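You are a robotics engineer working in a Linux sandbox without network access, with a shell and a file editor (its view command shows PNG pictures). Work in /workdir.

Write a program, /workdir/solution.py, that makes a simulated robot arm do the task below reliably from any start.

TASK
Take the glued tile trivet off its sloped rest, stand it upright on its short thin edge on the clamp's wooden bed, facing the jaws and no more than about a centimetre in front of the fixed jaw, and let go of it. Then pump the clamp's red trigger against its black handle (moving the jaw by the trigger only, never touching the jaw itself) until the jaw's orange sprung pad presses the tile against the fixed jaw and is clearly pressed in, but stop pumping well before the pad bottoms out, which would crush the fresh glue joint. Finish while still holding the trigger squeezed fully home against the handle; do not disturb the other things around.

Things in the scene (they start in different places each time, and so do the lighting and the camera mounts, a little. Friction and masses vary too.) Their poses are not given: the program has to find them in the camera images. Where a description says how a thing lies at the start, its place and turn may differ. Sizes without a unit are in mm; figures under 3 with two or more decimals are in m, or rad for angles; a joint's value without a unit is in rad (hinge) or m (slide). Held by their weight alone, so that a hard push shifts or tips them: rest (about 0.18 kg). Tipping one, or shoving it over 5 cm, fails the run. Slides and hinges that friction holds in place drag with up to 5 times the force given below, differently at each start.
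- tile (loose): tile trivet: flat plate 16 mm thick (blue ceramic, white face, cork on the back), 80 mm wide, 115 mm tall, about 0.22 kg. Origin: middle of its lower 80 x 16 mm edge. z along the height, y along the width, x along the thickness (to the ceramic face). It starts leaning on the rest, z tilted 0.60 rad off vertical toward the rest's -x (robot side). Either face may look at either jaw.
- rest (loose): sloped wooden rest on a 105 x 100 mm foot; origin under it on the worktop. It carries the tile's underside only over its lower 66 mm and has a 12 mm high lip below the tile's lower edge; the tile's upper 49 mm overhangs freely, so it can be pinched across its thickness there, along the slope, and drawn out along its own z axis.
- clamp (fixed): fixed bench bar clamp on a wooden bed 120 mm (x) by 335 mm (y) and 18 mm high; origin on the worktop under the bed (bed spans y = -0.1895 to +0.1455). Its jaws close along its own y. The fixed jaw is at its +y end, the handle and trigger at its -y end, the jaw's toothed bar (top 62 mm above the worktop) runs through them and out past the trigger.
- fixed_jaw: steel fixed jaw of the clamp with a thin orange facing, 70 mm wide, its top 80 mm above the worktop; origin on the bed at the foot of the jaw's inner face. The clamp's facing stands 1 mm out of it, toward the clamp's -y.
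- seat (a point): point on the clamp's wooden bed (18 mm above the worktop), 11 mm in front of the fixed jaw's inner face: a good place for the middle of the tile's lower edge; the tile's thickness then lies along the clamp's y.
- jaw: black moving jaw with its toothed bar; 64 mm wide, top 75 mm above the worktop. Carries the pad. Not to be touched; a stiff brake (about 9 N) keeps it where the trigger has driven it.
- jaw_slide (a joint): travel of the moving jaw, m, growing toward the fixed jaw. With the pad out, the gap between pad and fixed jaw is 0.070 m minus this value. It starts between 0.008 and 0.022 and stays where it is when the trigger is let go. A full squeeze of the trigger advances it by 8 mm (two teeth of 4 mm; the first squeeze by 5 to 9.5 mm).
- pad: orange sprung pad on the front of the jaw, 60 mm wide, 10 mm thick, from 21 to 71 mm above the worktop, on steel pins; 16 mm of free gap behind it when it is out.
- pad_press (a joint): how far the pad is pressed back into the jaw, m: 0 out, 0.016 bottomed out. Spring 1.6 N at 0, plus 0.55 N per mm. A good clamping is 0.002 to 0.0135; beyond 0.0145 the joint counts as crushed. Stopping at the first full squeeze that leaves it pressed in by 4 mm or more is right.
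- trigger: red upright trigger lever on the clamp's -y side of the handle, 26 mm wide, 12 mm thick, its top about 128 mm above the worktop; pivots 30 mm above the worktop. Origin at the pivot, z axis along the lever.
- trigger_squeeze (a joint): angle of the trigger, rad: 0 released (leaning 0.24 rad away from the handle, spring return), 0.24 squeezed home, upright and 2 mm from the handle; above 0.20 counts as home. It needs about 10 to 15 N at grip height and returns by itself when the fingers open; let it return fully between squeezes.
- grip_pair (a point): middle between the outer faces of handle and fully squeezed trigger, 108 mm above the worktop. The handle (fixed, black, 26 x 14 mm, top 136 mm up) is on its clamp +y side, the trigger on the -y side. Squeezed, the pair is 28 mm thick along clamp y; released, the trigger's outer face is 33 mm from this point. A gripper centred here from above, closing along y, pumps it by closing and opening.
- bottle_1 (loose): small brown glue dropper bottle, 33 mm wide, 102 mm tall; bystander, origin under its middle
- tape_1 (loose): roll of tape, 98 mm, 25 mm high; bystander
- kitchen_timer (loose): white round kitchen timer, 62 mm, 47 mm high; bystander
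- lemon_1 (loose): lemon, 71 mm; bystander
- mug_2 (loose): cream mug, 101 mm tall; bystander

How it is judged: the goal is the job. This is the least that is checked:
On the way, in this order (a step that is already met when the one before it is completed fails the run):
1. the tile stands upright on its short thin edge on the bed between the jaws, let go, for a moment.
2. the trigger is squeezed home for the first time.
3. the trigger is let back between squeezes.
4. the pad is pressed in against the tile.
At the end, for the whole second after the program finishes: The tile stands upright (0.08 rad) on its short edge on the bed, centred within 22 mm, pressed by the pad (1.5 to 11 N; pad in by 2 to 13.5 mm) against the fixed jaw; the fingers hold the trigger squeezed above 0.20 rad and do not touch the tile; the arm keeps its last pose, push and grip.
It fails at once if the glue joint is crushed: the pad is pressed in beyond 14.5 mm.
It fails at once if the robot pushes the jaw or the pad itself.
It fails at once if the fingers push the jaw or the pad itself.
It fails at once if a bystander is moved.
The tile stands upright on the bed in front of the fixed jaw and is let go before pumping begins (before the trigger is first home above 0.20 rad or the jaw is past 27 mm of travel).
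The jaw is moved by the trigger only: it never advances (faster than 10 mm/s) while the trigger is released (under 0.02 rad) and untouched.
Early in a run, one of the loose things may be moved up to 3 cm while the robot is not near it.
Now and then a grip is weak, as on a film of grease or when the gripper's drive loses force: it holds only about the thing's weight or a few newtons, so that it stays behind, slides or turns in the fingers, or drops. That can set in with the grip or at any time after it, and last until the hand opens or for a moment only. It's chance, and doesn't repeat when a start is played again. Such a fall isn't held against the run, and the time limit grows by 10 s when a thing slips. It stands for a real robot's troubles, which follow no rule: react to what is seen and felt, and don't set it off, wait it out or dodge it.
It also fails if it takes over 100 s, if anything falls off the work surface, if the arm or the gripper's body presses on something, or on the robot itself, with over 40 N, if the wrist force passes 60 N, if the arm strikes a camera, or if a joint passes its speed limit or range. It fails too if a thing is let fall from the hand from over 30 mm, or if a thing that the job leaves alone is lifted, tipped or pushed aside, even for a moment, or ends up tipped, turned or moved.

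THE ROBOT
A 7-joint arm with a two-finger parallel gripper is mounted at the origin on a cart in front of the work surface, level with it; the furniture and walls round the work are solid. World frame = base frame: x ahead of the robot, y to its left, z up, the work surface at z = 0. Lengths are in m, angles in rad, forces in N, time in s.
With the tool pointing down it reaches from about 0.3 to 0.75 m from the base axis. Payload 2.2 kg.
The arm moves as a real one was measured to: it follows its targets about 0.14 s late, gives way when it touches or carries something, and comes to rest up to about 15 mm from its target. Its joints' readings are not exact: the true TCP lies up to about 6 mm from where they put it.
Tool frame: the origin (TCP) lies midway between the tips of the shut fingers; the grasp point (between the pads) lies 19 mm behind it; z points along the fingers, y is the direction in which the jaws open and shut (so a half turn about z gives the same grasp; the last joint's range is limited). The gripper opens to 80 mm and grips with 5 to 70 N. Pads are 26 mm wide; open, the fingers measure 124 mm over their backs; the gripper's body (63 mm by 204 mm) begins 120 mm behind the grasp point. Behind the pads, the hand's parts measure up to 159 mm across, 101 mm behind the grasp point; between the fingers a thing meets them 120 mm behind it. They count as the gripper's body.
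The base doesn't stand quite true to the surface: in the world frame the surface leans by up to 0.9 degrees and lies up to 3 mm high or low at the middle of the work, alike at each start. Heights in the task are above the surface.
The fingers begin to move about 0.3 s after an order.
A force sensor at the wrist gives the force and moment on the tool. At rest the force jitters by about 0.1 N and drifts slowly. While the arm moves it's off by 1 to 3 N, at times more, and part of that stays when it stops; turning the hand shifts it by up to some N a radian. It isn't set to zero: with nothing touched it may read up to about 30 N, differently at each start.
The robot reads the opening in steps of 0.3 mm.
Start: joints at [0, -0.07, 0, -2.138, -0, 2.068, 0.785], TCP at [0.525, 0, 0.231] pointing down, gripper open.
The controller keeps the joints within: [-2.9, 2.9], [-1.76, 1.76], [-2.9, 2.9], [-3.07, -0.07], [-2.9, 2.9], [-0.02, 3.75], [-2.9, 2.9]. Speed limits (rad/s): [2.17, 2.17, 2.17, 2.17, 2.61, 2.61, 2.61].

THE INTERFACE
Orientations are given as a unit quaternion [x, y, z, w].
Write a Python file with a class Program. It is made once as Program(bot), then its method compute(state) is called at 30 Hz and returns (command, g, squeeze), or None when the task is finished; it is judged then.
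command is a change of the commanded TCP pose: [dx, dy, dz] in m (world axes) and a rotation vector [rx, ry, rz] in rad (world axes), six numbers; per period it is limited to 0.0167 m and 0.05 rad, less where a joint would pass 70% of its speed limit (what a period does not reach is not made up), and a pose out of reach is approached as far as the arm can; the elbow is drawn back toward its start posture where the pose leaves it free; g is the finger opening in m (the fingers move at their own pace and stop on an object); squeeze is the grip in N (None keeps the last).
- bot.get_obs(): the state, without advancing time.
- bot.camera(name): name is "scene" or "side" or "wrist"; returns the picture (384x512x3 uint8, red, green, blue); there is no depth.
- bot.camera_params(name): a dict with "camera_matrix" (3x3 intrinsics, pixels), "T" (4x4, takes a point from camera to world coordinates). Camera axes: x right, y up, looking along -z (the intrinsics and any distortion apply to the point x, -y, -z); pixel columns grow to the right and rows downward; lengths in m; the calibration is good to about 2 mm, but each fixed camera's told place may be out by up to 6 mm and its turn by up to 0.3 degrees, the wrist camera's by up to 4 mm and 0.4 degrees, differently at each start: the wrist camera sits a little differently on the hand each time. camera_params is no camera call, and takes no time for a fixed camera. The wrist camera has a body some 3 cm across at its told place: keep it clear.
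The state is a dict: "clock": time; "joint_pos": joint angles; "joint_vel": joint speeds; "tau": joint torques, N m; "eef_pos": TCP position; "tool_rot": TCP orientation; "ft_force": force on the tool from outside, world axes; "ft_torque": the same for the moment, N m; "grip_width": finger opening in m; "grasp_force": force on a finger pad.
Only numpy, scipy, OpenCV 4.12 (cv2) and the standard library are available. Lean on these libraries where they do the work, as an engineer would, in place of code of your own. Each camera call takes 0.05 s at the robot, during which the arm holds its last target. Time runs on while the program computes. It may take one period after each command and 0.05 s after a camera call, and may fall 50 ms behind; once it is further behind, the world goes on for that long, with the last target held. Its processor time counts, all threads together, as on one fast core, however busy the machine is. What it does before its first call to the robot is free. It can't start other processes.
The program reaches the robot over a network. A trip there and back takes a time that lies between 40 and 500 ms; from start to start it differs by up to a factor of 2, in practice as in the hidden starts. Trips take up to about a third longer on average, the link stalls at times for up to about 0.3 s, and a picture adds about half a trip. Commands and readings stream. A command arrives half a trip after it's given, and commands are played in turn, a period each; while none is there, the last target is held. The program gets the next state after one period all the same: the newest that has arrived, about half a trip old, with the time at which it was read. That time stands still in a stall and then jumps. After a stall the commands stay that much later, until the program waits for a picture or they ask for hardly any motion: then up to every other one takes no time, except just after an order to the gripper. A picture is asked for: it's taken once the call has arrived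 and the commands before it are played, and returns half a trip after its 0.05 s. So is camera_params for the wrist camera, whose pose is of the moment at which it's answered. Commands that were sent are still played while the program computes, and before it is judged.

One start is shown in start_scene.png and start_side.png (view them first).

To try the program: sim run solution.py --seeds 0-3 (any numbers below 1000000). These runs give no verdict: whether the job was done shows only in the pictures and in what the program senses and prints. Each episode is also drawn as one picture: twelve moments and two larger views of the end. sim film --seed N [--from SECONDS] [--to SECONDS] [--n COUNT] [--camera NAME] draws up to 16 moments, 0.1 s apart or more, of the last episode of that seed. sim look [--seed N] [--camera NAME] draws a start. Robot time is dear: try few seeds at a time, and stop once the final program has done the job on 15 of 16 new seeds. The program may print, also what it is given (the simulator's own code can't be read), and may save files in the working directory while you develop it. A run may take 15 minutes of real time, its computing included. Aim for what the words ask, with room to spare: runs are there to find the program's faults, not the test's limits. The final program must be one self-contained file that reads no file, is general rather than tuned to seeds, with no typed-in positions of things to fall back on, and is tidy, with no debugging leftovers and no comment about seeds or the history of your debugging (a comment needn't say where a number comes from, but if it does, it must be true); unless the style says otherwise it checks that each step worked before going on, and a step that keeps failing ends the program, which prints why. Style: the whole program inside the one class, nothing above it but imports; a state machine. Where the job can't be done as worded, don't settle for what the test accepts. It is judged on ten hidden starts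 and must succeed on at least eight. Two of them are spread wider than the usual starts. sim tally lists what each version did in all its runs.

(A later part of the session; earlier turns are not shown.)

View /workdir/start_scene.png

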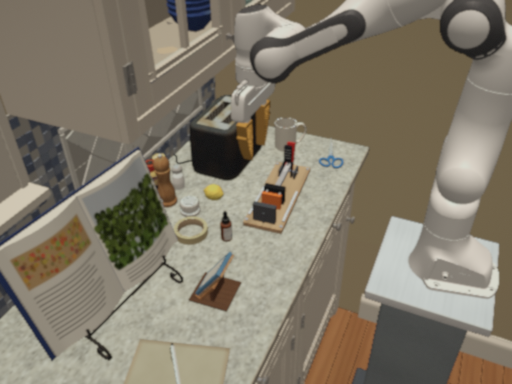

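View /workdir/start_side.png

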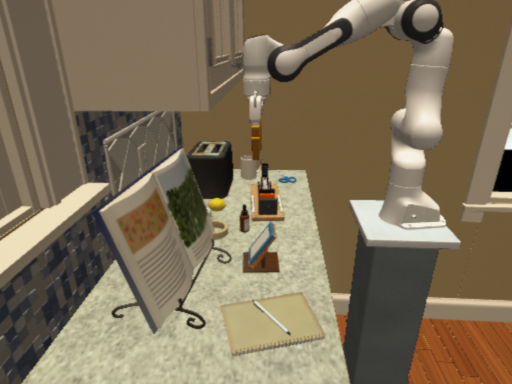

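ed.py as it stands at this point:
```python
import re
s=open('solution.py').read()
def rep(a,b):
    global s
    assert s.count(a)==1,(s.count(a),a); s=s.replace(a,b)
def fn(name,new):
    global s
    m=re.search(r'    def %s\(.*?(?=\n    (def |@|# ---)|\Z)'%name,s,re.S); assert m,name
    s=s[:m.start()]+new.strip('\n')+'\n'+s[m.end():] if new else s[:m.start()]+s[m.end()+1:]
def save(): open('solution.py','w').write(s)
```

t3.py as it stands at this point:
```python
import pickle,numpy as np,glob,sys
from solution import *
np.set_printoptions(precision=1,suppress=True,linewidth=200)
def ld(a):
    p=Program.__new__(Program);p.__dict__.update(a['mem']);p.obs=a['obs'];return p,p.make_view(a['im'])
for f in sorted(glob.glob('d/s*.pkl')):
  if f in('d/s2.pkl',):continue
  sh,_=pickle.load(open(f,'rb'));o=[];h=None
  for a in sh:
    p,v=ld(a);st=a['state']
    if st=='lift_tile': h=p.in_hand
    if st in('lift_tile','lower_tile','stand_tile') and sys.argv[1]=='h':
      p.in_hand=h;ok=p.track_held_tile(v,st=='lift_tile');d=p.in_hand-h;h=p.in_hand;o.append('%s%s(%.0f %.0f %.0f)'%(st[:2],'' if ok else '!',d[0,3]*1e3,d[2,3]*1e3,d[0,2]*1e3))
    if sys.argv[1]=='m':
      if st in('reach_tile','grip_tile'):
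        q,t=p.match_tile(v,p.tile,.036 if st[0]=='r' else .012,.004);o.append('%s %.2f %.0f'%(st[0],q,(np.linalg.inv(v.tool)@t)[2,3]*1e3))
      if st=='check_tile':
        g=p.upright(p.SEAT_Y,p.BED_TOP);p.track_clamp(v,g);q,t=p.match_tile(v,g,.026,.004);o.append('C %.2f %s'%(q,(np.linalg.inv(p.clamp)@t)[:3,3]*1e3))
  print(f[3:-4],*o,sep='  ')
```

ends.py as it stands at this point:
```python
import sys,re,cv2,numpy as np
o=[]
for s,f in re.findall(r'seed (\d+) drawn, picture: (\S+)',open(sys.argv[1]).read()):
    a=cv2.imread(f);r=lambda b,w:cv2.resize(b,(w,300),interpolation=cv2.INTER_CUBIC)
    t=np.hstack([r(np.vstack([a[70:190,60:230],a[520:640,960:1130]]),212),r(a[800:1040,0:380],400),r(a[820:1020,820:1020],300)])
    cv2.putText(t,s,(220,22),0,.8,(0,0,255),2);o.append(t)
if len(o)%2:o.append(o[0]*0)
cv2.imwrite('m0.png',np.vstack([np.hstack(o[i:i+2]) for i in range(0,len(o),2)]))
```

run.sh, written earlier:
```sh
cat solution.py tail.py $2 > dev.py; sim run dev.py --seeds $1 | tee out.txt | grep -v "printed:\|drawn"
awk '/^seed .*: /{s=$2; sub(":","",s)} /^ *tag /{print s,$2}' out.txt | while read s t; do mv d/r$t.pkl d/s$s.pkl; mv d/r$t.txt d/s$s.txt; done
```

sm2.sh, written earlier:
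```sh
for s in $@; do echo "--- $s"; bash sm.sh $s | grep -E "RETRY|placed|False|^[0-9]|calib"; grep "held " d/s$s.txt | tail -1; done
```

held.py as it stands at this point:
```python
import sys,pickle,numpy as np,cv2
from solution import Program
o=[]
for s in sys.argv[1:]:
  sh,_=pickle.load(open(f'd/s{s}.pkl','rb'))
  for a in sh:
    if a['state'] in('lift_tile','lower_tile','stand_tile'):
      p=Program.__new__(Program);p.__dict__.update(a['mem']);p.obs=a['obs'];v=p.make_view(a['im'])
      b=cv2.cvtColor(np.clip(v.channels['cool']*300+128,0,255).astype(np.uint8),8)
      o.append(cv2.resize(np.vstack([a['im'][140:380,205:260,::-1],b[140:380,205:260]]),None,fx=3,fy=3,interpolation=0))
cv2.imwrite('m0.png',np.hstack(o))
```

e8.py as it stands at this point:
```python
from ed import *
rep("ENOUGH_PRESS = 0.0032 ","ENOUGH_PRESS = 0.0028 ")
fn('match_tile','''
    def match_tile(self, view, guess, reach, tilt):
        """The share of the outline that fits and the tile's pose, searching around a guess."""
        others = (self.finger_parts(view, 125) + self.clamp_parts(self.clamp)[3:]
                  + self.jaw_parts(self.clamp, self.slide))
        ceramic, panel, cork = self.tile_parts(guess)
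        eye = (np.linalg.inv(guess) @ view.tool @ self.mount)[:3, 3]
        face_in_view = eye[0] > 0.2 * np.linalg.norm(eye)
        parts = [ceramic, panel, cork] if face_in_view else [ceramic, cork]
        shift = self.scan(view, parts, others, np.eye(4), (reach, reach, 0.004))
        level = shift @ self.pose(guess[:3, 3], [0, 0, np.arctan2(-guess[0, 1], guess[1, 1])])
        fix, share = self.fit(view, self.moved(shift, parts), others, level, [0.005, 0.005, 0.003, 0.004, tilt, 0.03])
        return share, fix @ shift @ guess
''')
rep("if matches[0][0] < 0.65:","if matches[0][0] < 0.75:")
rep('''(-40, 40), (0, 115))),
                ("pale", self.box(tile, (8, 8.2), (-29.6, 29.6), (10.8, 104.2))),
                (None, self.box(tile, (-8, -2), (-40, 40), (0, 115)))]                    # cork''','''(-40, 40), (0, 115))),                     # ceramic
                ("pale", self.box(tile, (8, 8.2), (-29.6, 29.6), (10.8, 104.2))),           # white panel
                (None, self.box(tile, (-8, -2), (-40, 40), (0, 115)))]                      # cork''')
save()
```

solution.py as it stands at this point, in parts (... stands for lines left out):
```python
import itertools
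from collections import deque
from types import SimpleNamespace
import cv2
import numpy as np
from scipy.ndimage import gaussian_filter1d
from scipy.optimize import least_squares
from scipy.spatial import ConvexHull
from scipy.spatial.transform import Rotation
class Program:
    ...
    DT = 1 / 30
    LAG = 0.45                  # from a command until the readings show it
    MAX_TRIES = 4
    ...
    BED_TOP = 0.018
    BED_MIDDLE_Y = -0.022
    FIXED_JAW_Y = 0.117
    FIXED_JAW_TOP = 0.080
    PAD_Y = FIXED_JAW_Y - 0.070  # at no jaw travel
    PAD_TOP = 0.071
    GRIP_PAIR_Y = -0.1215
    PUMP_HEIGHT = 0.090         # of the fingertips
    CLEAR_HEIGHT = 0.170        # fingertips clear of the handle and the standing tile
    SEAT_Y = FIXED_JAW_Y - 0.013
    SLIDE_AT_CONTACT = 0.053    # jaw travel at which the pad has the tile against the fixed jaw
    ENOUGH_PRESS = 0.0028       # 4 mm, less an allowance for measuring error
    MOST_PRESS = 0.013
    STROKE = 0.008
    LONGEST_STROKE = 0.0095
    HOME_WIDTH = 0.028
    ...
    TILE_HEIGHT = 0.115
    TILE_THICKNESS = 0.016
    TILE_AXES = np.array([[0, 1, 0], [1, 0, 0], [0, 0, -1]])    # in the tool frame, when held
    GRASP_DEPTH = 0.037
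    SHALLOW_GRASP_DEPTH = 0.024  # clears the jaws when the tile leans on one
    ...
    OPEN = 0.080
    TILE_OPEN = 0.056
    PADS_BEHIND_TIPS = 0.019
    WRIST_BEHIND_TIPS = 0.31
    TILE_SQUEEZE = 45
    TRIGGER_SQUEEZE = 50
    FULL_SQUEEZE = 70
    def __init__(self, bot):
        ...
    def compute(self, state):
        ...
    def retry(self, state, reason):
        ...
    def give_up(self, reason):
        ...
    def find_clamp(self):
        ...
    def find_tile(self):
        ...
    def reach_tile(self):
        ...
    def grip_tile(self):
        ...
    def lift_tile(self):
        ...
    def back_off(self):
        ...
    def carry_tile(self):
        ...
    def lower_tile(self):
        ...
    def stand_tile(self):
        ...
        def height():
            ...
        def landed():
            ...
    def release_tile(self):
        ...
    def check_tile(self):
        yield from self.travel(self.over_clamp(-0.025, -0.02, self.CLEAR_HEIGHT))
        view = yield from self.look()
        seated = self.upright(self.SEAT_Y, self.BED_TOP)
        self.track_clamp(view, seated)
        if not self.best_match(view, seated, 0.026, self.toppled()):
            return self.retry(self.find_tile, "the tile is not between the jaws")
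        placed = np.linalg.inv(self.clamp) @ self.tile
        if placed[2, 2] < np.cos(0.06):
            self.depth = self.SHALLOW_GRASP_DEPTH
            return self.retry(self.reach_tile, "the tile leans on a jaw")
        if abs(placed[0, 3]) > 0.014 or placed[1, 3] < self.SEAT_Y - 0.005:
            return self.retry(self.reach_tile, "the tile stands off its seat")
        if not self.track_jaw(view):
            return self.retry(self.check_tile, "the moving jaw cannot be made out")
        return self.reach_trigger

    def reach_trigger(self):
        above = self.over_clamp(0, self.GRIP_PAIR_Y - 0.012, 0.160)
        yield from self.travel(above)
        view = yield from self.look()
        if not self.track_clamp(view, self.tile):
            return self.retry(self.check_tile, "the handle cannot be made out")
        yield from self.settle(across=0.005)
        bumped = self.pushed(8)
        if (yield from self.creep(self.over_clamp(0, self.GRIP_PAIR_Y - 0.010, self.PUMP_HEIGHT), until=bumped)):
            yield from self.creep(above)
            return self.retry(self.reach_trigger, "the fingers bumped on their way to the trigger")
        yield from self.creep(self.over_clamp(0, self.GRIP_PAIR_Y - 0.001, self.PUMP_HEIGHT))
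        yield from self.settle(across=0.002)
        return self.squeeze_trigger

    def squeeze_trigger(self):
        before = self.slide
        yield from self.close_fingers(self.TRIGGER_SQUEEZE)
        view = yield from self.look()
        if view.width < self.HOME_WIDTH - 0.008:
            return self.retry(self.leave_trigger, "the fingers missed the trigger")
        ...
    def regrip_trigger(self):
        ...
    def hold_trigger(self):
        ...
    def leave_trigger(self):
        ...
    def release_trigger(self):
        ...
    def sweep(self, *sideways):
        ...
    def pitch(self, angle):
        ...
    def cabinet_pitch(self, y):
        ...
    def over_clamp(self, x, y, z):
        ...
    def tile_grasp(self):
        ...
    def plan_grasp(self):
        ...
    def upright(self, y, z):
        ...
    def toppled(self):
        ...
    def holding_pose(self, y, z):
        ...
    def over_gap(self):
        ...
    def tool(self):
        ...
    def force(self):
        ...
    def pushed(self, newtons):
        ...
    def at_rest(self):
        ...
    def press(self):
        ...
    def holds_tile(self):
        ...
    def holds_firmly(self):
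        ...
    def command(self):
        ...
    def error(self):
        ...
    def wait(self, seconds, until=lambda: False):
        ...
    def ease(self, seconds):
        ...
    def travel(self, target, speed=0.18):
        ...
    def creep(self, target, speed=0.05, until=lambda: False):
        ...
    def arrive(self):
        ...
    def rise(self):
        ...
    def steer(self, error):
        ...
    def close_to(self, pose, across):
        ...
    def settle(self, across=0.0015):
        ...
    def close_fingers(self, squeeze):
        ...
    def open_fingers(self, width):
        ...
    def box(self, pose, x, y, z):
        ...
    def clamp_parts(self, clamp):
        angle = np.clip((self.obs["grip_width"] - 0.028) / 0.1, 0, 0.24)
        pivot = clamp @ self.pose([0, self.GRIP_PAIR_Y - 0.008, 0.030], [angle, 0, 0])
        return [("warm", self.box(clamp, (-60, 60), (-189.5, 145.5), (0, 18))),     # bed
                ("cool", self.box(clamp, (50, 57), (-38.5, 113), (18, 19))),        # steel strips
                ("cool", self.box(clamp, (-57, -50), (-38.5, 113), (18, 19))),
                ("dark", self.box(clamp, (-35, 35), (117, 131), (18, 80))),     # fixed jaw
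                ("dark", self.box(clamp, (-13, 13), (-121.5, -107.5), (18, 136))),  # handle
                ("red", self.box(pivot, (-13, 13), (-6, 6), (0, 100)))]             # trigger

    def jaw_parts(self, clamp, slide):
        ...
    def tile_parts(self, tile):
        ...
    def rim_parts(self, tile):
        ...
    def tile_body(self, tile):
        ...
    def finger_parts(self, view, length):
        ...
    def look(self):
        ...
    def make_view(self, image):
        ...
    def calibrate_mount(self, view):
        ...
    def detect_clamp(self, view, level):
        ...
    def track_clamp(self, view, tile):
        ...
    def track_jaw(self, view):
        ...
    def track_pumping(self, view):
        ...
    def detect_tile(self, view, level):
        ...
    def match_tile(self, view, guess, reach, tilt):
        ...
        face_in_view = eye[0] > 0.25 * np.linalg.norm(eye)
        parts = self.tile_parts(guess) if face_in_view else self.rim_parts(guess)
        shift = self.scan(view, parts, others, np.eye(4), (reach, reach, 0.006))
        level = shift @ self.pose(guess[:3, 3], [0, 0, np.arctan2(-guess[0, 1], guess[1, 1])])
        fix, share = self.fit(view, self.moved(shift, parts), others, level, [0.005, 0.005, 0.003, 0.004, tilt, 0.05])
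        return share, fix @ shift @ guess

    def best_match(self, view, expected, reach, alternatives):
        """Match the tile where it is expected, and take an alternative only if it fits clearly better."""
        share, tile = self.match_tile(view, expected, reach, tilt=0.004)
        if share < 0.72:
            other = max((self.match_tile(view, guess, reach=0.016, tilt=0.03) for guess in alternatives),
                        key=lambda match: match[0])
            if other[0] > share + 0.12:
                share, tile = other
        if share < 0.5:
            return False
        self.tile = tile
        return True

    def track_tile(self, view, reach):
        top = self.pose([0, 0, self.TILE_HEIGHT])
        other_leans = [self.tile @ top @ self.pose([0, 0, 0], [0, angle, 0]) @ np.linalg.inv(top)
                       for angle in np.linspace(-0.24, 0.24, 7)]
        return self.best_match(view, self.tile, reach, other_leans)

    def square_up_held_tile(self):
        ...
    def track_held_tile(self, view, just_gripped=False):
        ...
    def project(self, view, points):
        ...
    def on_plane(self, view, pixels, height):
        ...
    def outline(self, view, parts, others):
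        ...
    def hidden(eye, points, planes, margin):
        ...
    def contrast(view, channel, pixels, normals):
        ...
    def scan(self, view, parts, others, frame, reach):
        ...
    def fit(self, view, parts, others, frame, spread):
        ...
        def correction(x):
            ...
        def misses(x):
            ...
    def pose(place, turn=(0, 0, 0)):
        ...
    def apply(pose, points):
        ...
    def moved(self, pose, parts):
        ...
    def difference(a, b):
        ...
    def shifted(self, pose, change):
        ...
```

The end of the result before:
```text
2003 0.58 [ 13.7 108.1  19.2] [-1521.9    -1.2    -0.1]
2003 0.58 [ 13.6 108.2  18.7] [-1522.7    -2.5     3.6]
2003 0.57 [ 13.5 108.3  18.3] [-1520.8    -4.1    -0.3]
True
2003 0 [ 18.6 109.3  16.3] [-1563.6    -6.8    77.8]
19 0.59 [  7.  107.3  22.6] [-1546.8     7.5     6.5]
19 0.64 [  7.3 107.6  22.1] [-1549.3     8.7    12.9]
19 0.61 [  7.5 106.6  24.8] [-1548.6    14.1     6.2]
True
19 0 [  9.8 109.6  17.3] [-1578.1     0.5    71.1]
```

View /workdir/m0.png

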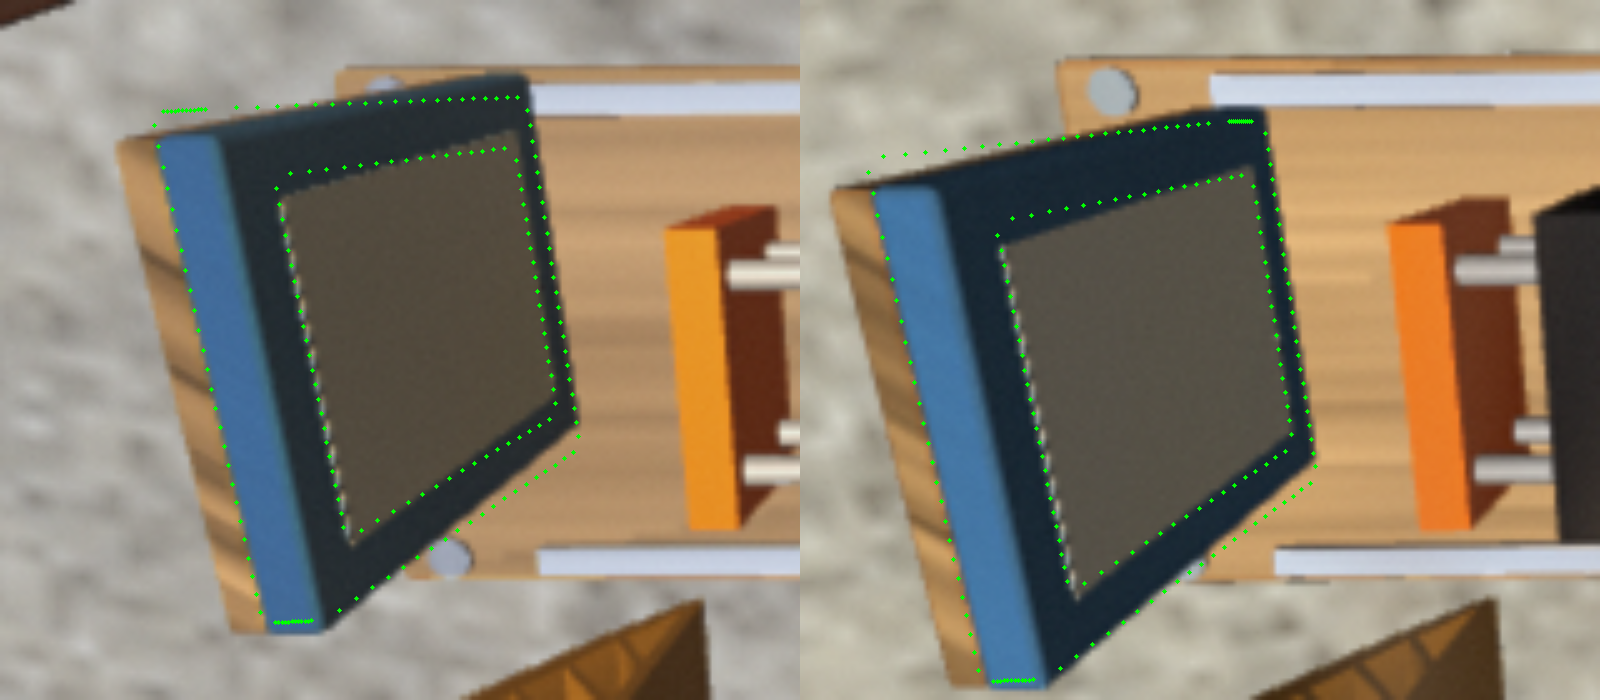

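```bash
cd /workdir; python3 - <<'E'
import pickle,cv2,numpy as np,glob
from solution import *
o=[]
for s in (1000,1004,1006):
  sh=pickle.load(open(f'd/s{s}.pkl','rb'))[0]
  for a,sl in((sh[-1],np.s_[125:165,70:170]),(sh[-1],np.s_[240:280,70:170])): o.append(cv2.resize(a['im'][sl][...,::-1],None,fx=8,fy=8,interpolation=cv2.INTER_CUBIC))
cv2.imwrite('m0.png',np.vstack([np.hstack(o[i:i+2]) for i in(0,2,4)]))
E
sed 's/50,57,20,16/49,56,24,16/; s/r0,r1,18,rz/r0,r1,rz-.1,rz/g' g3.py | grep -v imwrite > g6.py; python3 g6.py
cat > e12.py <<'E'
from ed import *
rep("""        fix, share = self.fit(view, self.moved(shift, parts), others, level, [0.005, 0.005, 0.003, 0.004, tilt, 0.03])
""".replace("0.03]","0.05]"),"""        turns = [0.05, 0.03, 0.05] if face_in_view else [0.004, tilt, 0.05]
        fix, share = self.fit(view, self.moved(shift, parts), others, level, [0.005, 0.005, 0.003] + turns)
""")
rep("np.cos(0.06)","np.cos(0.05)")
rep('"the tile leans on a jaw"','"the tile does not stand upright"')
save()
E
python3 e12.py; python3 t3.py m | grep -o "^[0-9]*\|C [^]]*]" | xargs -d'\n'
```

View /workdir/m0.png

```text
res 0.24139561996988154 3571
[ 117.01  131.17   19.97 -129.49 -121.3  -107.84  -40.32  111.42   49.81   56.82   20.64   18.27   20.32   10.91    8.07]
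[[-0.18 -0.02 -1.05  0.65 -3.89 -0.32]
 [ 1.14  1.24 -1.46  1.45 -6.4   0.49]
 [ 0.74  0.79 -0.77  0.59 -4.31  0.12]
 [-0.86 -2.44 -1.25 -0.44 -3.6  -0.06]
 [ 0.    0.24 -0.11  1.12 -5.4  -0.33]
 [ 1.16  1.66 -0.11  6.52 -5.05 -0.83]
 [ 0.56  1.27 -0.3   1.28 -4.55 -0.36]
 [ 3.33  0.51  0.33  0.11 -3.39  0.1 ]]
1000 C 1.00 [  0.8 107.   15.3] 1001 C 1.00 [  0.9 105.9  15.1] 1002 C 1.00 [  1.3 106.7  16.1] 1003 C 1.00 [  3.1 106.9  15.4] 1004 C 1.00 [  1.1 105.6  15.4] 1005 C 1.00 [  0.  109.   15.2] 1006 C 1.00 [  1.6 106.4  15.3] 1007 C 1.00 [ -1.  106.6  15.1] 19 C 1.00 [  9.8 109.3  18. ] 20 C 1.00 [  1.9 107.4  15.6] 2000 2003 C 0.99 [ 18.5 109.3  16.5] C 1.00 [  1.8 106.5  14.8] 21 C 1.00 [  2.1 105.6  15.6] 22 C 1.00 [  1.3 106.8  15.2] 23 C 1.00 [  2.8 108.8  15.2] 25 C 1.00 [  1.2 106.8  15.1] 26 C 1.00 [  1.1 106.7  15.4] 27 C 0.28 [  1.7 103.   10.6] C 1.00 [  0.7 107.2  15.5] 28 C 1.00 [  0.3 107.3  15.5] 29 C 0.74 [  5.7 103.7  17. ] C 1.00 [  1.7 106.9  15.2]
```

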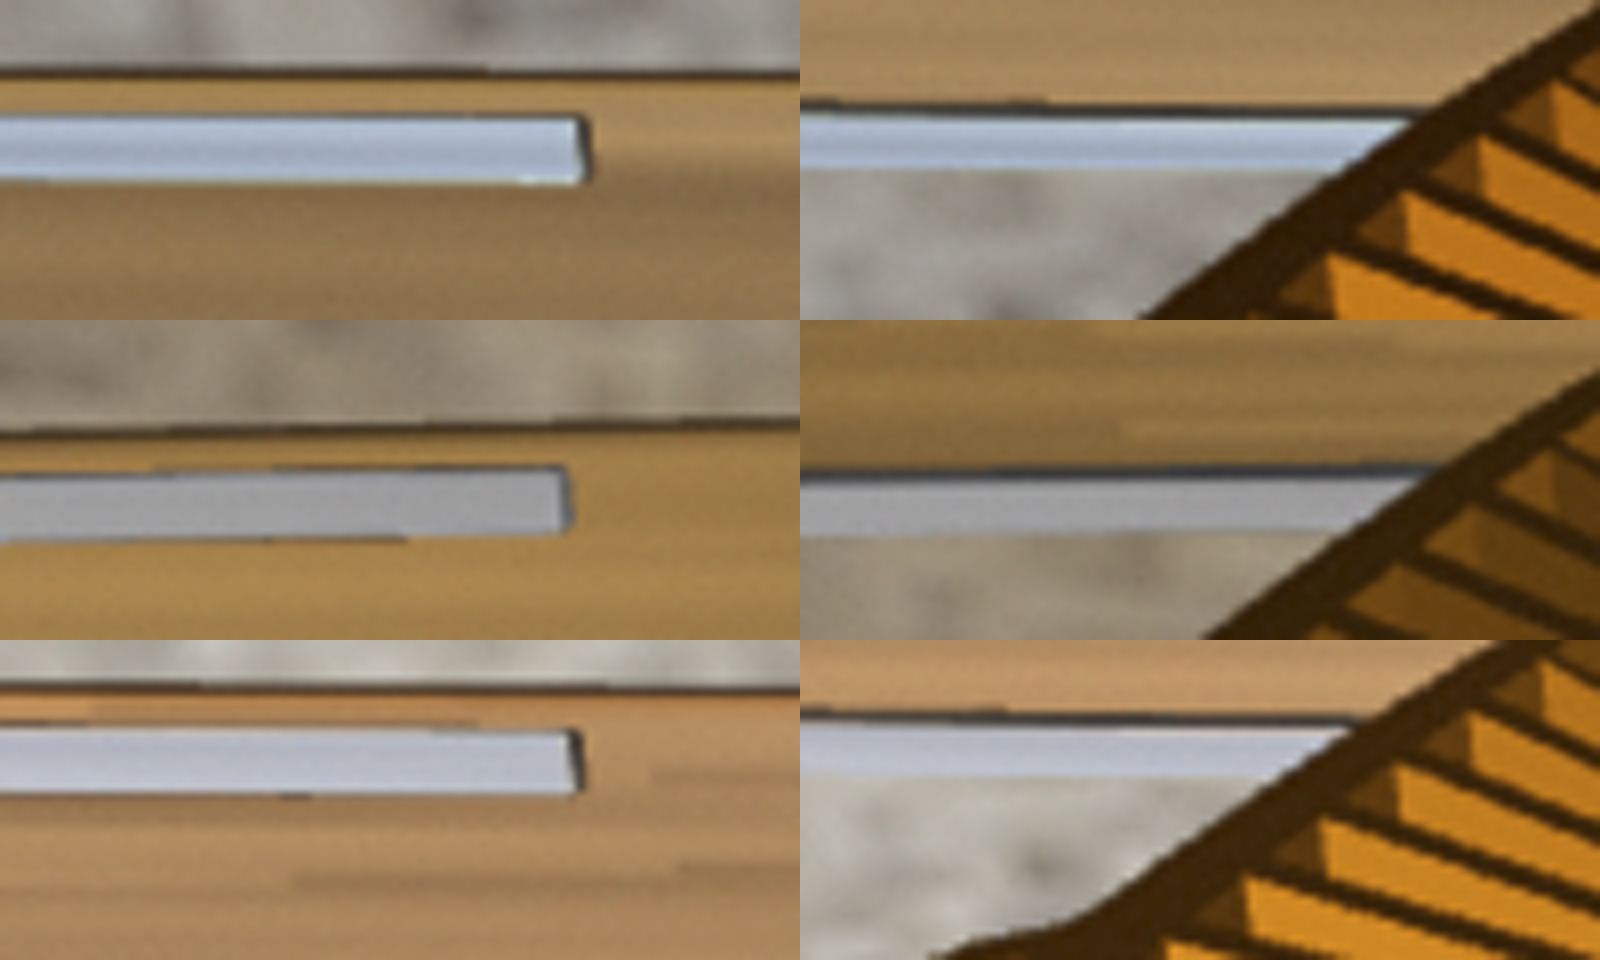

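```bash
cd /workdir; cat > t4.py <<'E'
import pickle,numpy as np,glob
from solution import *
o=[]
for f in sorted(glob.glob('d/s????.pkl'))+['d/s25.pkl','d/s28.pkl','d/s29.pkl']:
  sh=[a for a in pickle.load(open(f,'rb'))[0] if a['state']=='squeeze_trigger']
  if not sh: continue
  a=sh[-1];p=Program.__new__(Program);p.__dict__.update(a['mem']);p.obs=a['obs'];v=p.make_view(a['im']);p.track_clamp(v,p.tile);p.track_clamp(v,p.tile);p.track_pumping(v);o.append(round(float(p.press())*1e3,1))
print(o)
E
python3 t4.py; cat > e13.py <<'E'
from ed import *
import ed
ed.s=ed.s.replace("(-38.5, 113), (18, 19)","(-40, 111.5), (18, 21)")
rep("def best_match(self, view, expected, reach, alternatives):","def best_match(self, view, expected, reach, alternatives, good_share):")
rep("if share < 0.72:","if share < good_share:")
rep("reach, other_leans)","reach, other_leans, good_share=0.72)")
rep("self.toppled()):","self.toppled(), good_share=0.88):")
rep("abs(placed[0, 3]) > 0.014","abs(placed[0, 3]) > 0.012")
save()
E
python3 e13.py; python3 t4.py; bash run.sh 2000; bash run.sh 2003; bash sm2.sh 2000 2003
```

```text
[3.4, 3.9, 3.6, 3.2, 4.1, 3.4, 7.6, 3.7, -5.1, 3.8, 3.9, 7.5]
[3.5, 3.9, 3.6, 3.5, 3.9, 3.4, 7.8, 3.6, -4.7, 3.8, 3.8, 7.9]
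seed 2000: ran (55.92 s, 1.48 s of it while the program computed)
  peaks (forces smoothed over 0.04 s; joint_speed as a share of its limit): {'wrist_N': 8.56, 'joint_speed': 0.33}
    tag 29173
    Done: trigger held home, pad pressed in by about 3.8 mm.
1 run
seed 2003: ran (56.23 s, 0.93 s of it while the program computed)
  peaks (forces smoothed over 0.04 s; joint_speed as a share of its limit): {'wrist_N': 9.36, 'joint_speed': 0.33}
    tag 20243
    Done: trigger held home, pad pressed in by about 10.6 mm.
1 run
--- 2000
 30.1  tile T placed [ -1.  106.5  14.8] [-1571.3     5.3     1.4]
9.81 9.98 17.71 25.50 33.08 40.83 48.84 56.77 
calibrate_mount 0.49  track_jaw 0.8  track_clamp 0.69  match_tile 0.15  
 24.7  held True [-1.4  0.  77.4] [   -6.3     0.  -1000. ]
--- 2003
 29.6  tile T placed [  2.1 106.5  14.5] [-1576.4    10.2     1.9]
11.52 11.47 17.77 25.21 32.52 40.38 48.20 55.55 63.56 
calibrate_mount 0.53  track_jaw 0.88  track_clamp 0.7  match_tile 0.83  
 23.8  held True [-2.9  0.  78.2] [    7.4     0.  -1000. ]
```

```bash
cd /workdir; md5sum solution.py; sim run solution.py --seeds 3000-3007 > f2.txt; grep -v "drawn\|printed" f2.txt | sed 's/peaks (.*):/ /'; python3 ends.py f2.txt; sed -n '/-- models/,$p' solution.py; awk 'length>120' solution.py
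```

View /workdir/m0.png

```text
15594c5a58274db68b91ccf53e20be44  solution.py
seed 3000: ran (57.12 s, 0.62 s of it while the program computed)
    {'wrist_N': 12.04, 'joint_speed': 0.29}
    Done: trigger held home, pad pressed in by about 7.7 mm.
seed 3001: ran (62.2 s, 0.64 s of it while the program computed)
    {'wrist_N': 8.96, 'joint_speed': 0.27}
    Trying again: the fingers did not get a firm grip on the tile.
    Done: trigger held home, pad pressed in by about 3.7 mm.
seed 3002: ran (57.02 s, 0.7 s of it while the program computed)
    {'wrist_N': 8.11, 'joint_speed': 0.29}
    Done: trigger held home, pad pressed in by about 4.0 mm.
seed 3003: ran (57.45 s, 0.67 s of it while the program computed)
    {'wrist_N': 9.65, 'joint_speed': 0.3}
    Done: trigger held home, pad pressed in by about 3.7 mm.
seed 3004: ran (57.2 s, 0.69 s of it while the program computed)
    {'wrist_N': 8.9, 'joint_speed': 0.24}
    Done: trigger held home, pad pressed in by about 7.5 mm.
seed 3005: ran (76.11 s, 0.72 s of it while the program computed)
    {'wrist_N': 9.65, 'joint_speed': 0.3}
    Trying again: the fingers did not get a firm grip on the tile.
    Trying again: the tile did not come firmly with the hand.
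    Done: trigger held home, pad pressed in by about 7.7 mm.
seed 3006: ran (58.28 s, 0.66 s of it while the program computed)
    {'wrist_N': 8.93, 'joint_speed': 0.29}
    Done: trigger held home, pad pressed in by about 7.5 mm.
seed 3007: ran (60.74 s, 0.85 s of it while the program computed)
    {'wrist_N': 9.86, 'joint_speed': 0.31}
    Done: trigger held home, pad pressed in by about 7.5 mm.
8 run
    # ------------------------------------------------------------------ models
    # A part is (colour channel in which it is brighter than its surroundings,
    # the eight corners of a convex solid in the world). A part without a
    # channel only hides others.

    def box(self, pose, x, y, z):
        return self.apply(pose, np.array(list(itertools.product(x, y, z))) / 1000)

    def clamp_parts(self, clamp):
        angle = np.clip((self.obs["grip_width"] - 0.028) / 0.1, 0, 0.24)
        pivot = clamp @ self.pose([0, self.GRIP_PAIR_Y - 0.008, 0.030], [angle, 0, 0])
        return [("warm", self.box(clamp, (-60, 60), (-189.5, 145.5), (0, 18))),     # bed
                ("cool", self.box(clamp, (50, 57), (-40, 111.5), (18, 21))),        # steel strips
                ("cool", self.box(clamp, (-57, -50), (-40, 111.5), (18, 21))),
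                ("dark", self.box(clamp, (-35, 35), (117, 131), (18, 80))),     # fixed jaw
                ("dark", self.box(clamp, (-13, 13), (-121.5, -107.5), (18, 136))),  # handle
                ("red", self.box(pivot, (-13, 13), (-6, 6), (0, 100)))]             # trigger

    def jaw_parts(self, clamp, slide):
        pad_face = clamp @ self.pose([0, self.PAD_Y + slide, 0])
        return [("warm", self.box(pad_face, (-30, 30), (-10, 0), (21, 71))),
                ("dark", self.box(pad_face, (-32, 32), (-48, -28), (20, 75)))]

    def tile_parts(self, tile):
        return [("blue", self.box(tile, (-2, 8), (-40, 40), (0, 115))),                     # ceramic
                ("pale", self.box(tile, (8, 8.2), (-29.6, 29.6), (10.8, 104.2))),           # white panel
                (None, self.box(tile, (-8, -2), (-40, 40), (0, 115)))]                      # cork

    def rim_parts(self, tile):
        """The ceramic's top and side, which are all that shows clearly from edge on."""
        return [("lit blue", self.box(tile, (-2, 7.5), (-40, 40), (114, 115))),
                ("blue", self.box(tile, (-2, 7.5), (39, 40), (0, 112))),
                (None, self.box(tile, (-3, 8.5), (38, 41), (110, 113)))]    # hides the side's upper end

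    def tile_body(self, tile):
        return [] if tile is None else [(None, self.box(tile, (-8, 8), (-40, 40), (0, 115)))]

    def finger_parts(self, view, length):
        wedge = [(0.5, 0), (0.6, 0), (0.5, -length), (0.55 * length, -length)]
        return [("warm", self.apply(view.tool, np.array(
            [[x, side * (500 * view.width + y), z] for x in (-13.3, 13.3) for y, z in wedge]) / 1000))
            for side in (-1, 1)]

    # -------------------------------------------------------------- perception

    def look(self):
        """Take a wrist picture with the arm at rest and split it into colour channels."""
        yield from self.arrive()
        image = self.bot.camera("wrist")
        self.obs = self.bot.get_obs()
        return self.make_view(image)

    def make_view(self, image):
        if self.white is None:
            self.white = np.median(image[:220:4, ::4].reshape(-1, 3), axis=0).astype(np.float32)
        r, g, b = cv2.split(image.astype(np.float32) / self.white)
        total = r + g + b + 0.15
        warm = (r - b) / total
        channels = {"warm": warm, "cool": -warm, "red": (r - g) / total,
                    "blue": np.maximum(-warm, 0), "lit blue": np.maximum(b - r, 0),
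                    "dark": -0.7 * np.sqrt(np.maximum(r, g)), "pale": 0.7 * np.sqrt(r)}
        return SimpleNamespace(channels=channels, tool=self.tool(), width=self.obs["grip_width"])

    def calibrate_mount(self, view):
        """Correct the camera's place on the hand from where the fingertips appear."""
        fingers = self.finger_parts(view, 40)
        shift = self.scan(view, fingers, [], view.tool, (0.008, 0.008, 0))
        fix, share = self.fit(view, self.moved(shift, fingers), [], view.tool, [0.003] * 3 + [0] * 3)
        if share < 0.35:
            return False
        self.mount = np.linalg.inv(fix @ shift @ view.tool) @ view.tool @ self.mount
        return True

    def detect_clamp(self, view, level):
        """Try every bed-sized patch of light wood, both ways round."""
        fingers = self.finger_parts(view, 125)
        warm = view.channels["warm"]
        wood = ((warm > level) & (warm < 0.3)).astype(np.uint8)
        for _, corners in fingers:
            cv2.fillConvexPoly(wood, cv2.convexHull(self.project(view, corners).astype(np.int32)), 0)
        wood = cv2.morphologyEx(wood, cv2.MORPH_OPEN, np.ones((3, 3)))
        wood = cv2.morphologyEx(wood, cv2.MORPH_CLOSE, np.ones((9, 9)))
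        best, self.clamp = 0.55, None
        for contour in cv2.findContours(wood, cv2.RETR_EXTERNAL, cv2.CHAIN_APPROX_SIMPLE)[0]:
            if cv2.contourArea(contour) < 4000:
                continue
            points = self.on_plane(view, contour[:, 0], self.BED_TOP)
            centre, size, degrees = cv2.minAreaRect(points[:, :2].astype(np.float32))
            if not (0.08 < min(size) < 0.16 and 0.27 < max(size) < 0.40):
                continue
            yaw = np.radians(degrees if size[0] < size[1] else degrees - 90)
            for turn in (yaw, yaw + np.pi):
                clamp = self.pose([*centre, 0], [0, 0, turn]) @ self.pose([0, -self.BED_MIDDLE_Y, 0])
                clamp = self.scan(view, self.clamp_parts(clamp), fingers, clamp, (0.015, 0.03, 0)) @ clamp
                fix, share = self.fit(view, self.clamp_parts(clamp), fingers, clamp,
                                      [0.01, 0.01, 0.003, 0.005, 0.005, 0.05])
                if share > best:
                    best, self.clamp = share, fix @ clamp
        if self.clamp is None:
            return False
        return self.track_jaw(view)

    def track_clamp(self, view, tile):
        others = self.finger_parts(view, 125) + self.tile_body(tile) + self.jaw_parts(self.clamp, self.slide)
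        fix, share = self.fit(view, self.clamp_parts(self.clamp), others, self.clamp, [0.004] * 3 + [0.005] * 3)
        if share < 0.45:
            return False
        self.clamp = fix @ self.clamp
        return True

    def track_jaw(self, view):
        """Measure how far the moving jaw has travelled."""
        bar = (None, self.box(self.clamp, (-7, 7), (-100, 1000 * self.slide), (50, 62)))
        others = self.finger_parts(view, 125) + self.tile_body(self.tile) + self.clamp_parts(self.clamp)[3:] + [bar]
        jaw = self.jaw_parts(self.clamp, self.slide)
        shift = self.scan(view, jaw, others, self.clamp, (0, 0.014, 0))
        fix, share = self.fit(view, self.moved(shift, jaw), others, self.clamp, [0, 0.003, 0, 0, 0, 0])
        if share < 0.6:
            return False
        self.slide += (np.linalg.inv(self.clamp) @ fix @ shift @ self.clamp)[1, 3]
        return True

    def track_pumping(self, view):
        return self.track_clamp(view, self.tile) and self.track_jaw(view)

    def detect_tile(self, view, level):
        """Find the white panel inside its blue frame and fit the tile to it."""
        fingers = self.finger_parts(view, 125)
        blue = (view.channels["blue"] > level).astype(np.uint8)
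        contours, tree = cv2.findContours(blue, cv2.RETR_CCOMP, cv2.CHAIN_APPROX_SIMPLE)
        panel = self.tile_parts(np.eye(4))[1][1][[0, 1, 3, 2]]
        best, found = 0.7, None
        for index, contour in enumerate(contours):
            if tree[0, index, 3] < 0 or cv2.contourArea(contour) < 600:
                continue
            quad = cv2.approxPolyN(cv2.convexHull(contour), 4).reshape(4, 2).astype(float)
            for order, first in itertools.product((1, -1), range(4)):
                _, turn, place = cv2.solvePnP(panel, np.roll(quad[::order], first, axis=0), self.K, None,
                                              flags=cv2.SOLVEPNP_SQPNP)
                tile = view.tool @ self.mount @ self.pose(place.ravel(), turn.ravel())
                facing = tile[:3, 0] @ ((view.tool @ self.mount)[:3, 3] - tile[:3, 3]) > 0
                if not facing or tile[2, 2] < 0 or abs(tile[2, 3]) > 0.07:
                    continue
                fix, share = self.fit(view, self.tile_parts(tile), fingers, tile, [0.03] * 3 + [0.2] * 3)
                if share > best:
                    best, found = share, fix @ tile
        if found is not None:
            self.tile = found
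        return found is not None

    def match_tile(self, view, guess, reach, tilt):
        """The share of the outline that fits and the tile's pose, searching around a guess."""
        others = (self.finger_parts(view, 125) + self.clamp_parts(self.clamp)[3:]
                  + self.jaw_parts(self.clamp, self.slide))
        eye = (np.linalg.inv(guess) @ view.tool @ self.mount)[:3, 3]
        face_in_view = eye[0] > 0.25 * np.linalg.norm(eye)
        parts = self.tile_parts(guess) if face_in_view else self.rim_parts(guess)
        shift = self.scan(view, parts, others, np.eye(4), (reach, reach, 0.006))
        level = shift @ self.pose(guess[:3, 3], [0, 0, np.arctan2(-guess[0, 1], guess[1, 1])])
        turns = [0.05, 0.03, 0.05] if face_in_view else [0.004, tilt, 0.05]
        fix, share = self.fit(view, self.moved(shift, parts), others, level, [0.005, 0.005, 0.003] + turns)
        return share, fix @ shift @ guess

    def best_match(self, view, expected, reach, alternatives, good_share):
        """Match the tile where it is expected, and take an alternative only if it fits clearly better."""
        share, tile = self.match_tile(view, expected, reach, tilt=0.004)
        if share < good_share:
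            other = max((self.match_tile(view, guess, reach=0.016, tilt=0.03) for guess in alternatives),
                        key=lambda match: match[0])
            if other[0] > share + 0.12:
                share, tile = other
        if share < 0.5:
            return False
        self.tile = tile
        return True

    def track_tile(self, view, reach):
        top = self.pose([0, 0, self.TILE_HEIGHT])
        other_leans = [self.tile @ top @ self.pose([0, 0, 0], [0, angle, 0]) @ np.linalg.inv(top)
                       for angle in np.linspace(-0.24, 0.24, 7)]
        return self.best_match(view, self.tile, reach, other_leans, good_share=0.72)

    def square_up_held_tile(self):
        """Shut fingers centre the tile between them and lay it flat against their pads."""
        turn = np.arctan2(-self.in_hand[0, 2], -self.in_hand[2, 2])
        self.in_hand = self.pose(self.in_hand[:3, 3] * [1, 0, 1], [0, turn, 0])
        self.in_hand[:3, :3] = self.in_hand[:3, :3] @ self.TILE_AXES

    def track_held_tile(self, view, just_gripped=False):
        """Measure how the tile has slid in the fingers, and turned or, if just gripped, shifted sideways.

        Down the picture the rim's colour steps at the near lower corner and at both upper corners.
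        """
        column, row = self.project(view, self.apply(view.tool, np.array([0.0, 0.002, -0.02]))).astype(int)
        profile = view.channels["lit blue"][:, column - 22:column + 22].max(axis=1)
        if not self.holds_tile() or profile[row] < 0.06:
            return False
        steps = gaussian_filter1d(profile / profile[row], 1.0, order=1)
        amounts, slides = np.linspace(-1, 1, 81), np.arange(-0.03, 0.035, 0.0005)
        moves = [self.pose([0.012 * a, 0, 0]) if just_gripped else self.pitch(0.4 * a) for a in amounts]
        corners = np.array([[0.003, 0.04, 0], [0.003, 0.04, self.TILE_HEIGHT], [0.003, -0.04, self.TILE_HEIGHT]])
        points = np.array([self.apply(view.tool @ move @ self.in_hand, corners) for move in moves])
        rows = self.project(view, points + slides[:, None, None, None] * view.tool[:3, 2])[..., 1]
        lower, near, far = np.moveaxis(np.interp(rows, np.arange(len(steps)), steps), -1, 0)
        score = lower * (rows[..., 0] < rows[..., 1] - 4) + np.abs(near) - far
        score -= 0.15 * np.abs(amounts) + 3 * np.abs(slides)[:, None]
        slide, move = np.unravel_index(score.argmax(), score.shape)
        self.in_hand = self.pose([0, 0, slides[slide]]) @ moves[move] @ self.in_hand
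        return True

    # --------------------------------------------------------- outline fitting

    def project(self, view, points):
        pixels = self.apply(np.linalg.inv(view.tool @ self.mount), points) @ self.K.T
        return pixels[..., :2] / np.maximum(pixels[..., 2:], 1e-3)

    def on_plane(self, view, pixels, height):
        camera = view.tool @ self.mount
        rays = np.c_[pixels, np.ones(len(pixels))] @ np.linalg.inv(self.K).T @ camera[:3, :3].T
        return camera[:3, 3] + rays * (height - camera[2, 3]) / rays[:, 2:]

    def outline(self, view, parts, others):
        """Visible silhouette points of the parts: (channel, world points, outward image normals)."""
        eye = (view.tool @ self.mount)[:3, 3]
        solids = [ConvexHull(corners).equations for _, corners in parts + others]
        result = []
        for index, (channel, corners) in enumerate(parts):
            if channel is None:
                continue
            pixels = self.project(view, corners)
            hull = cv2.convexHull(pixels.astype(np.float32), returnPoints=False).ravel()
            points, normals = [np.empty((0, 3))], [np.empty((0, 2))]
            for i, j in zip(hull, np.roll(hull, -1)):
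                du, dv = pixels[j] - pixels[i]
                length = np.hypot(du, dv)
                if length > 6:
                    t = np.linspace(2.5 / length, 1 - 2.5 / length, int(np.clip(length / 3, 12, 26)))
                    points.append(corners[i] + t[:, None] * (corners[j] - corners[i]))
                    normals.append(np.tile([dv / length, -du / length], (len(t), 1)))
            points, normals = np.vstack(points), np.vstack(normals)
            pixels = self.project(view, points)
            seen = np.all((pixels > 4) & (pixels < np.array(view.channels[channel].shape[::-1]) - 5), axis=1)
            for other, planes in enumerate(solids):
                if other != index:
                    seen &= ~self.hidden(eye, points, planes, 0.0015 if other >= len(parts) else -0.0003)
            if seen.any():
                result.append((channel, points[seen], normals[seen]))
        return result

    @staticmethod
    def hidden(eye, points, planes, margin):
        """Which lines of sight cross the convex solid, grown by `margin`."""
        rate = (points - eye) @ planes[:, :3].T + 1e-12
        crossing = (margin - planes[:, :3] @ eye - planes[:, 3]) / rate
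        enter = np.where(rate < 0, crossing, 0).max(axis=1, initial=0)
        leave = np.where(rate > 0, crossing, 1).min(axis=1, initial=1)
        return enter < leave

    @staticmethod
    def contrast(view, channel, pixels, normals):
        """Drop of the channel across an edge, from inside to outside."""
        inside, outside = (cv2.remap(view.channels[channel], (pixels + side * normals).astype(np.float32), None,
                                     cv2.INTER_LINEAR, borderMode=cv2.BORDER_REPLICATE) for side in (-1, 1))
        return inside - outside

    def scan(self, view, parts, others, frame, reach):
        """The shift, within `reach` along the frame's axes, that lays the outline on most edges."""
        axes = [np.linspace(-r, r, 2 * round(r / 0.002) + 1) for r in reach]
        shifts = np.array(list(itertools.product(*axes))) @ frame[:3, :3].T
        score = -np.linalg.norm(shifts, axis=1)
        for channel, points, normals in self.outline(view, parts, others):
            pixels = self.project(view, points[::2] + shifts[:, None])
            score += np.clip(self.contrast(view, channel, pixels, 2 * normals[::2]), 0, 0.2).sum(axis=1)
        return self.pose(shifts[score.argmax()])

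    def fit(self, view, parts, others, frame, spread):
        """Rigid correction that snaps the outline to the picture, and the share of it that fits.

        `spread` is the expected size of the correction along and about the frame's axes.
        """
        to_frame = np.linalg.inv(frame)

        def correction(x):
            return frame @ self.pose(*np.split(x * spread, 2)) @ to_frame

        def misses(x):
            return np.sum((self.project(view, self.apply(correction(x), points)) - edges) * normals, axis=1)

        x = np.zeros(6)
        for radius in (7, 4, 2.5, 2):
            offsets = np.arange(-radius, radius + 0.01, 0.25)
            found, count = [np.empty((0, 7))], 0
            for channel, points, normals in self.outline(view, self.moved(correction(x), parts), others):
                pixels = self.project(view, points) + offsets[:, None, None] * normals
                drop = cv2.GaussianBlur(self.contrast(view, channel, pixels, normals), (1, 7), 0)
                edges = pixels[drop.argmax(axis=0), np.arange(len(points))]
                found.append(np.c_[points, normals, edges][drop.max(axis=0) > 0.035])
                count += len(points)
            points, normals, edges = np.split(np.vstack(found), [3, 5], axis=1)
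            if len(points) < 12:
                return np.eye(4), 0.0
            points = self.apply(np.linalg.inv(correction(x)), points)
            for _ in range(2):
                weights = 1 / np.hypot(1, misses(x) / (radius / 4))
                x = least_squares(lambda x: np.r_[weights * misses(x), x], x, max_nfev=3).x
        return correction(x), np.sum(np.abs(misses(x)) < 1.2) / count

    # ---------------------------------------------------------------- geometry

    @staticmethod
    def pose(place, turn=(0, 0, 0)):
        matrix = np.eye(4)
        matrix[:3, :3] = cv2.Rodrigues(np.array(turn, float))[0]
        matrix[:3, 3] = place
        return matrix

    @staticmethod
    def apply(pose, points):
        return points @ pose[:3, :3].T + pose[:3, 3]

    def moved(self, pose, parts):
        return [(channel, self.apply(pose, corners)) for channel, corners in parts]

    @staticmethod
    def difference(a, b):
        """Translation and rotation vector, in world axes, that take pose b to pose a."""
        return np.r_[a[:3, 3] - b[:3, 3], Rotation.from_matrix(a[:3, :3] @ b[:3, :3].T).as_rotvec()]

    def shifted(self, pose, change):
        result = self.pose(pose[:3, 3] + change[:3], change[3:])
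        result[:3, :3] = result[:3, :3] @ pose[:3, :3]
        return result
```

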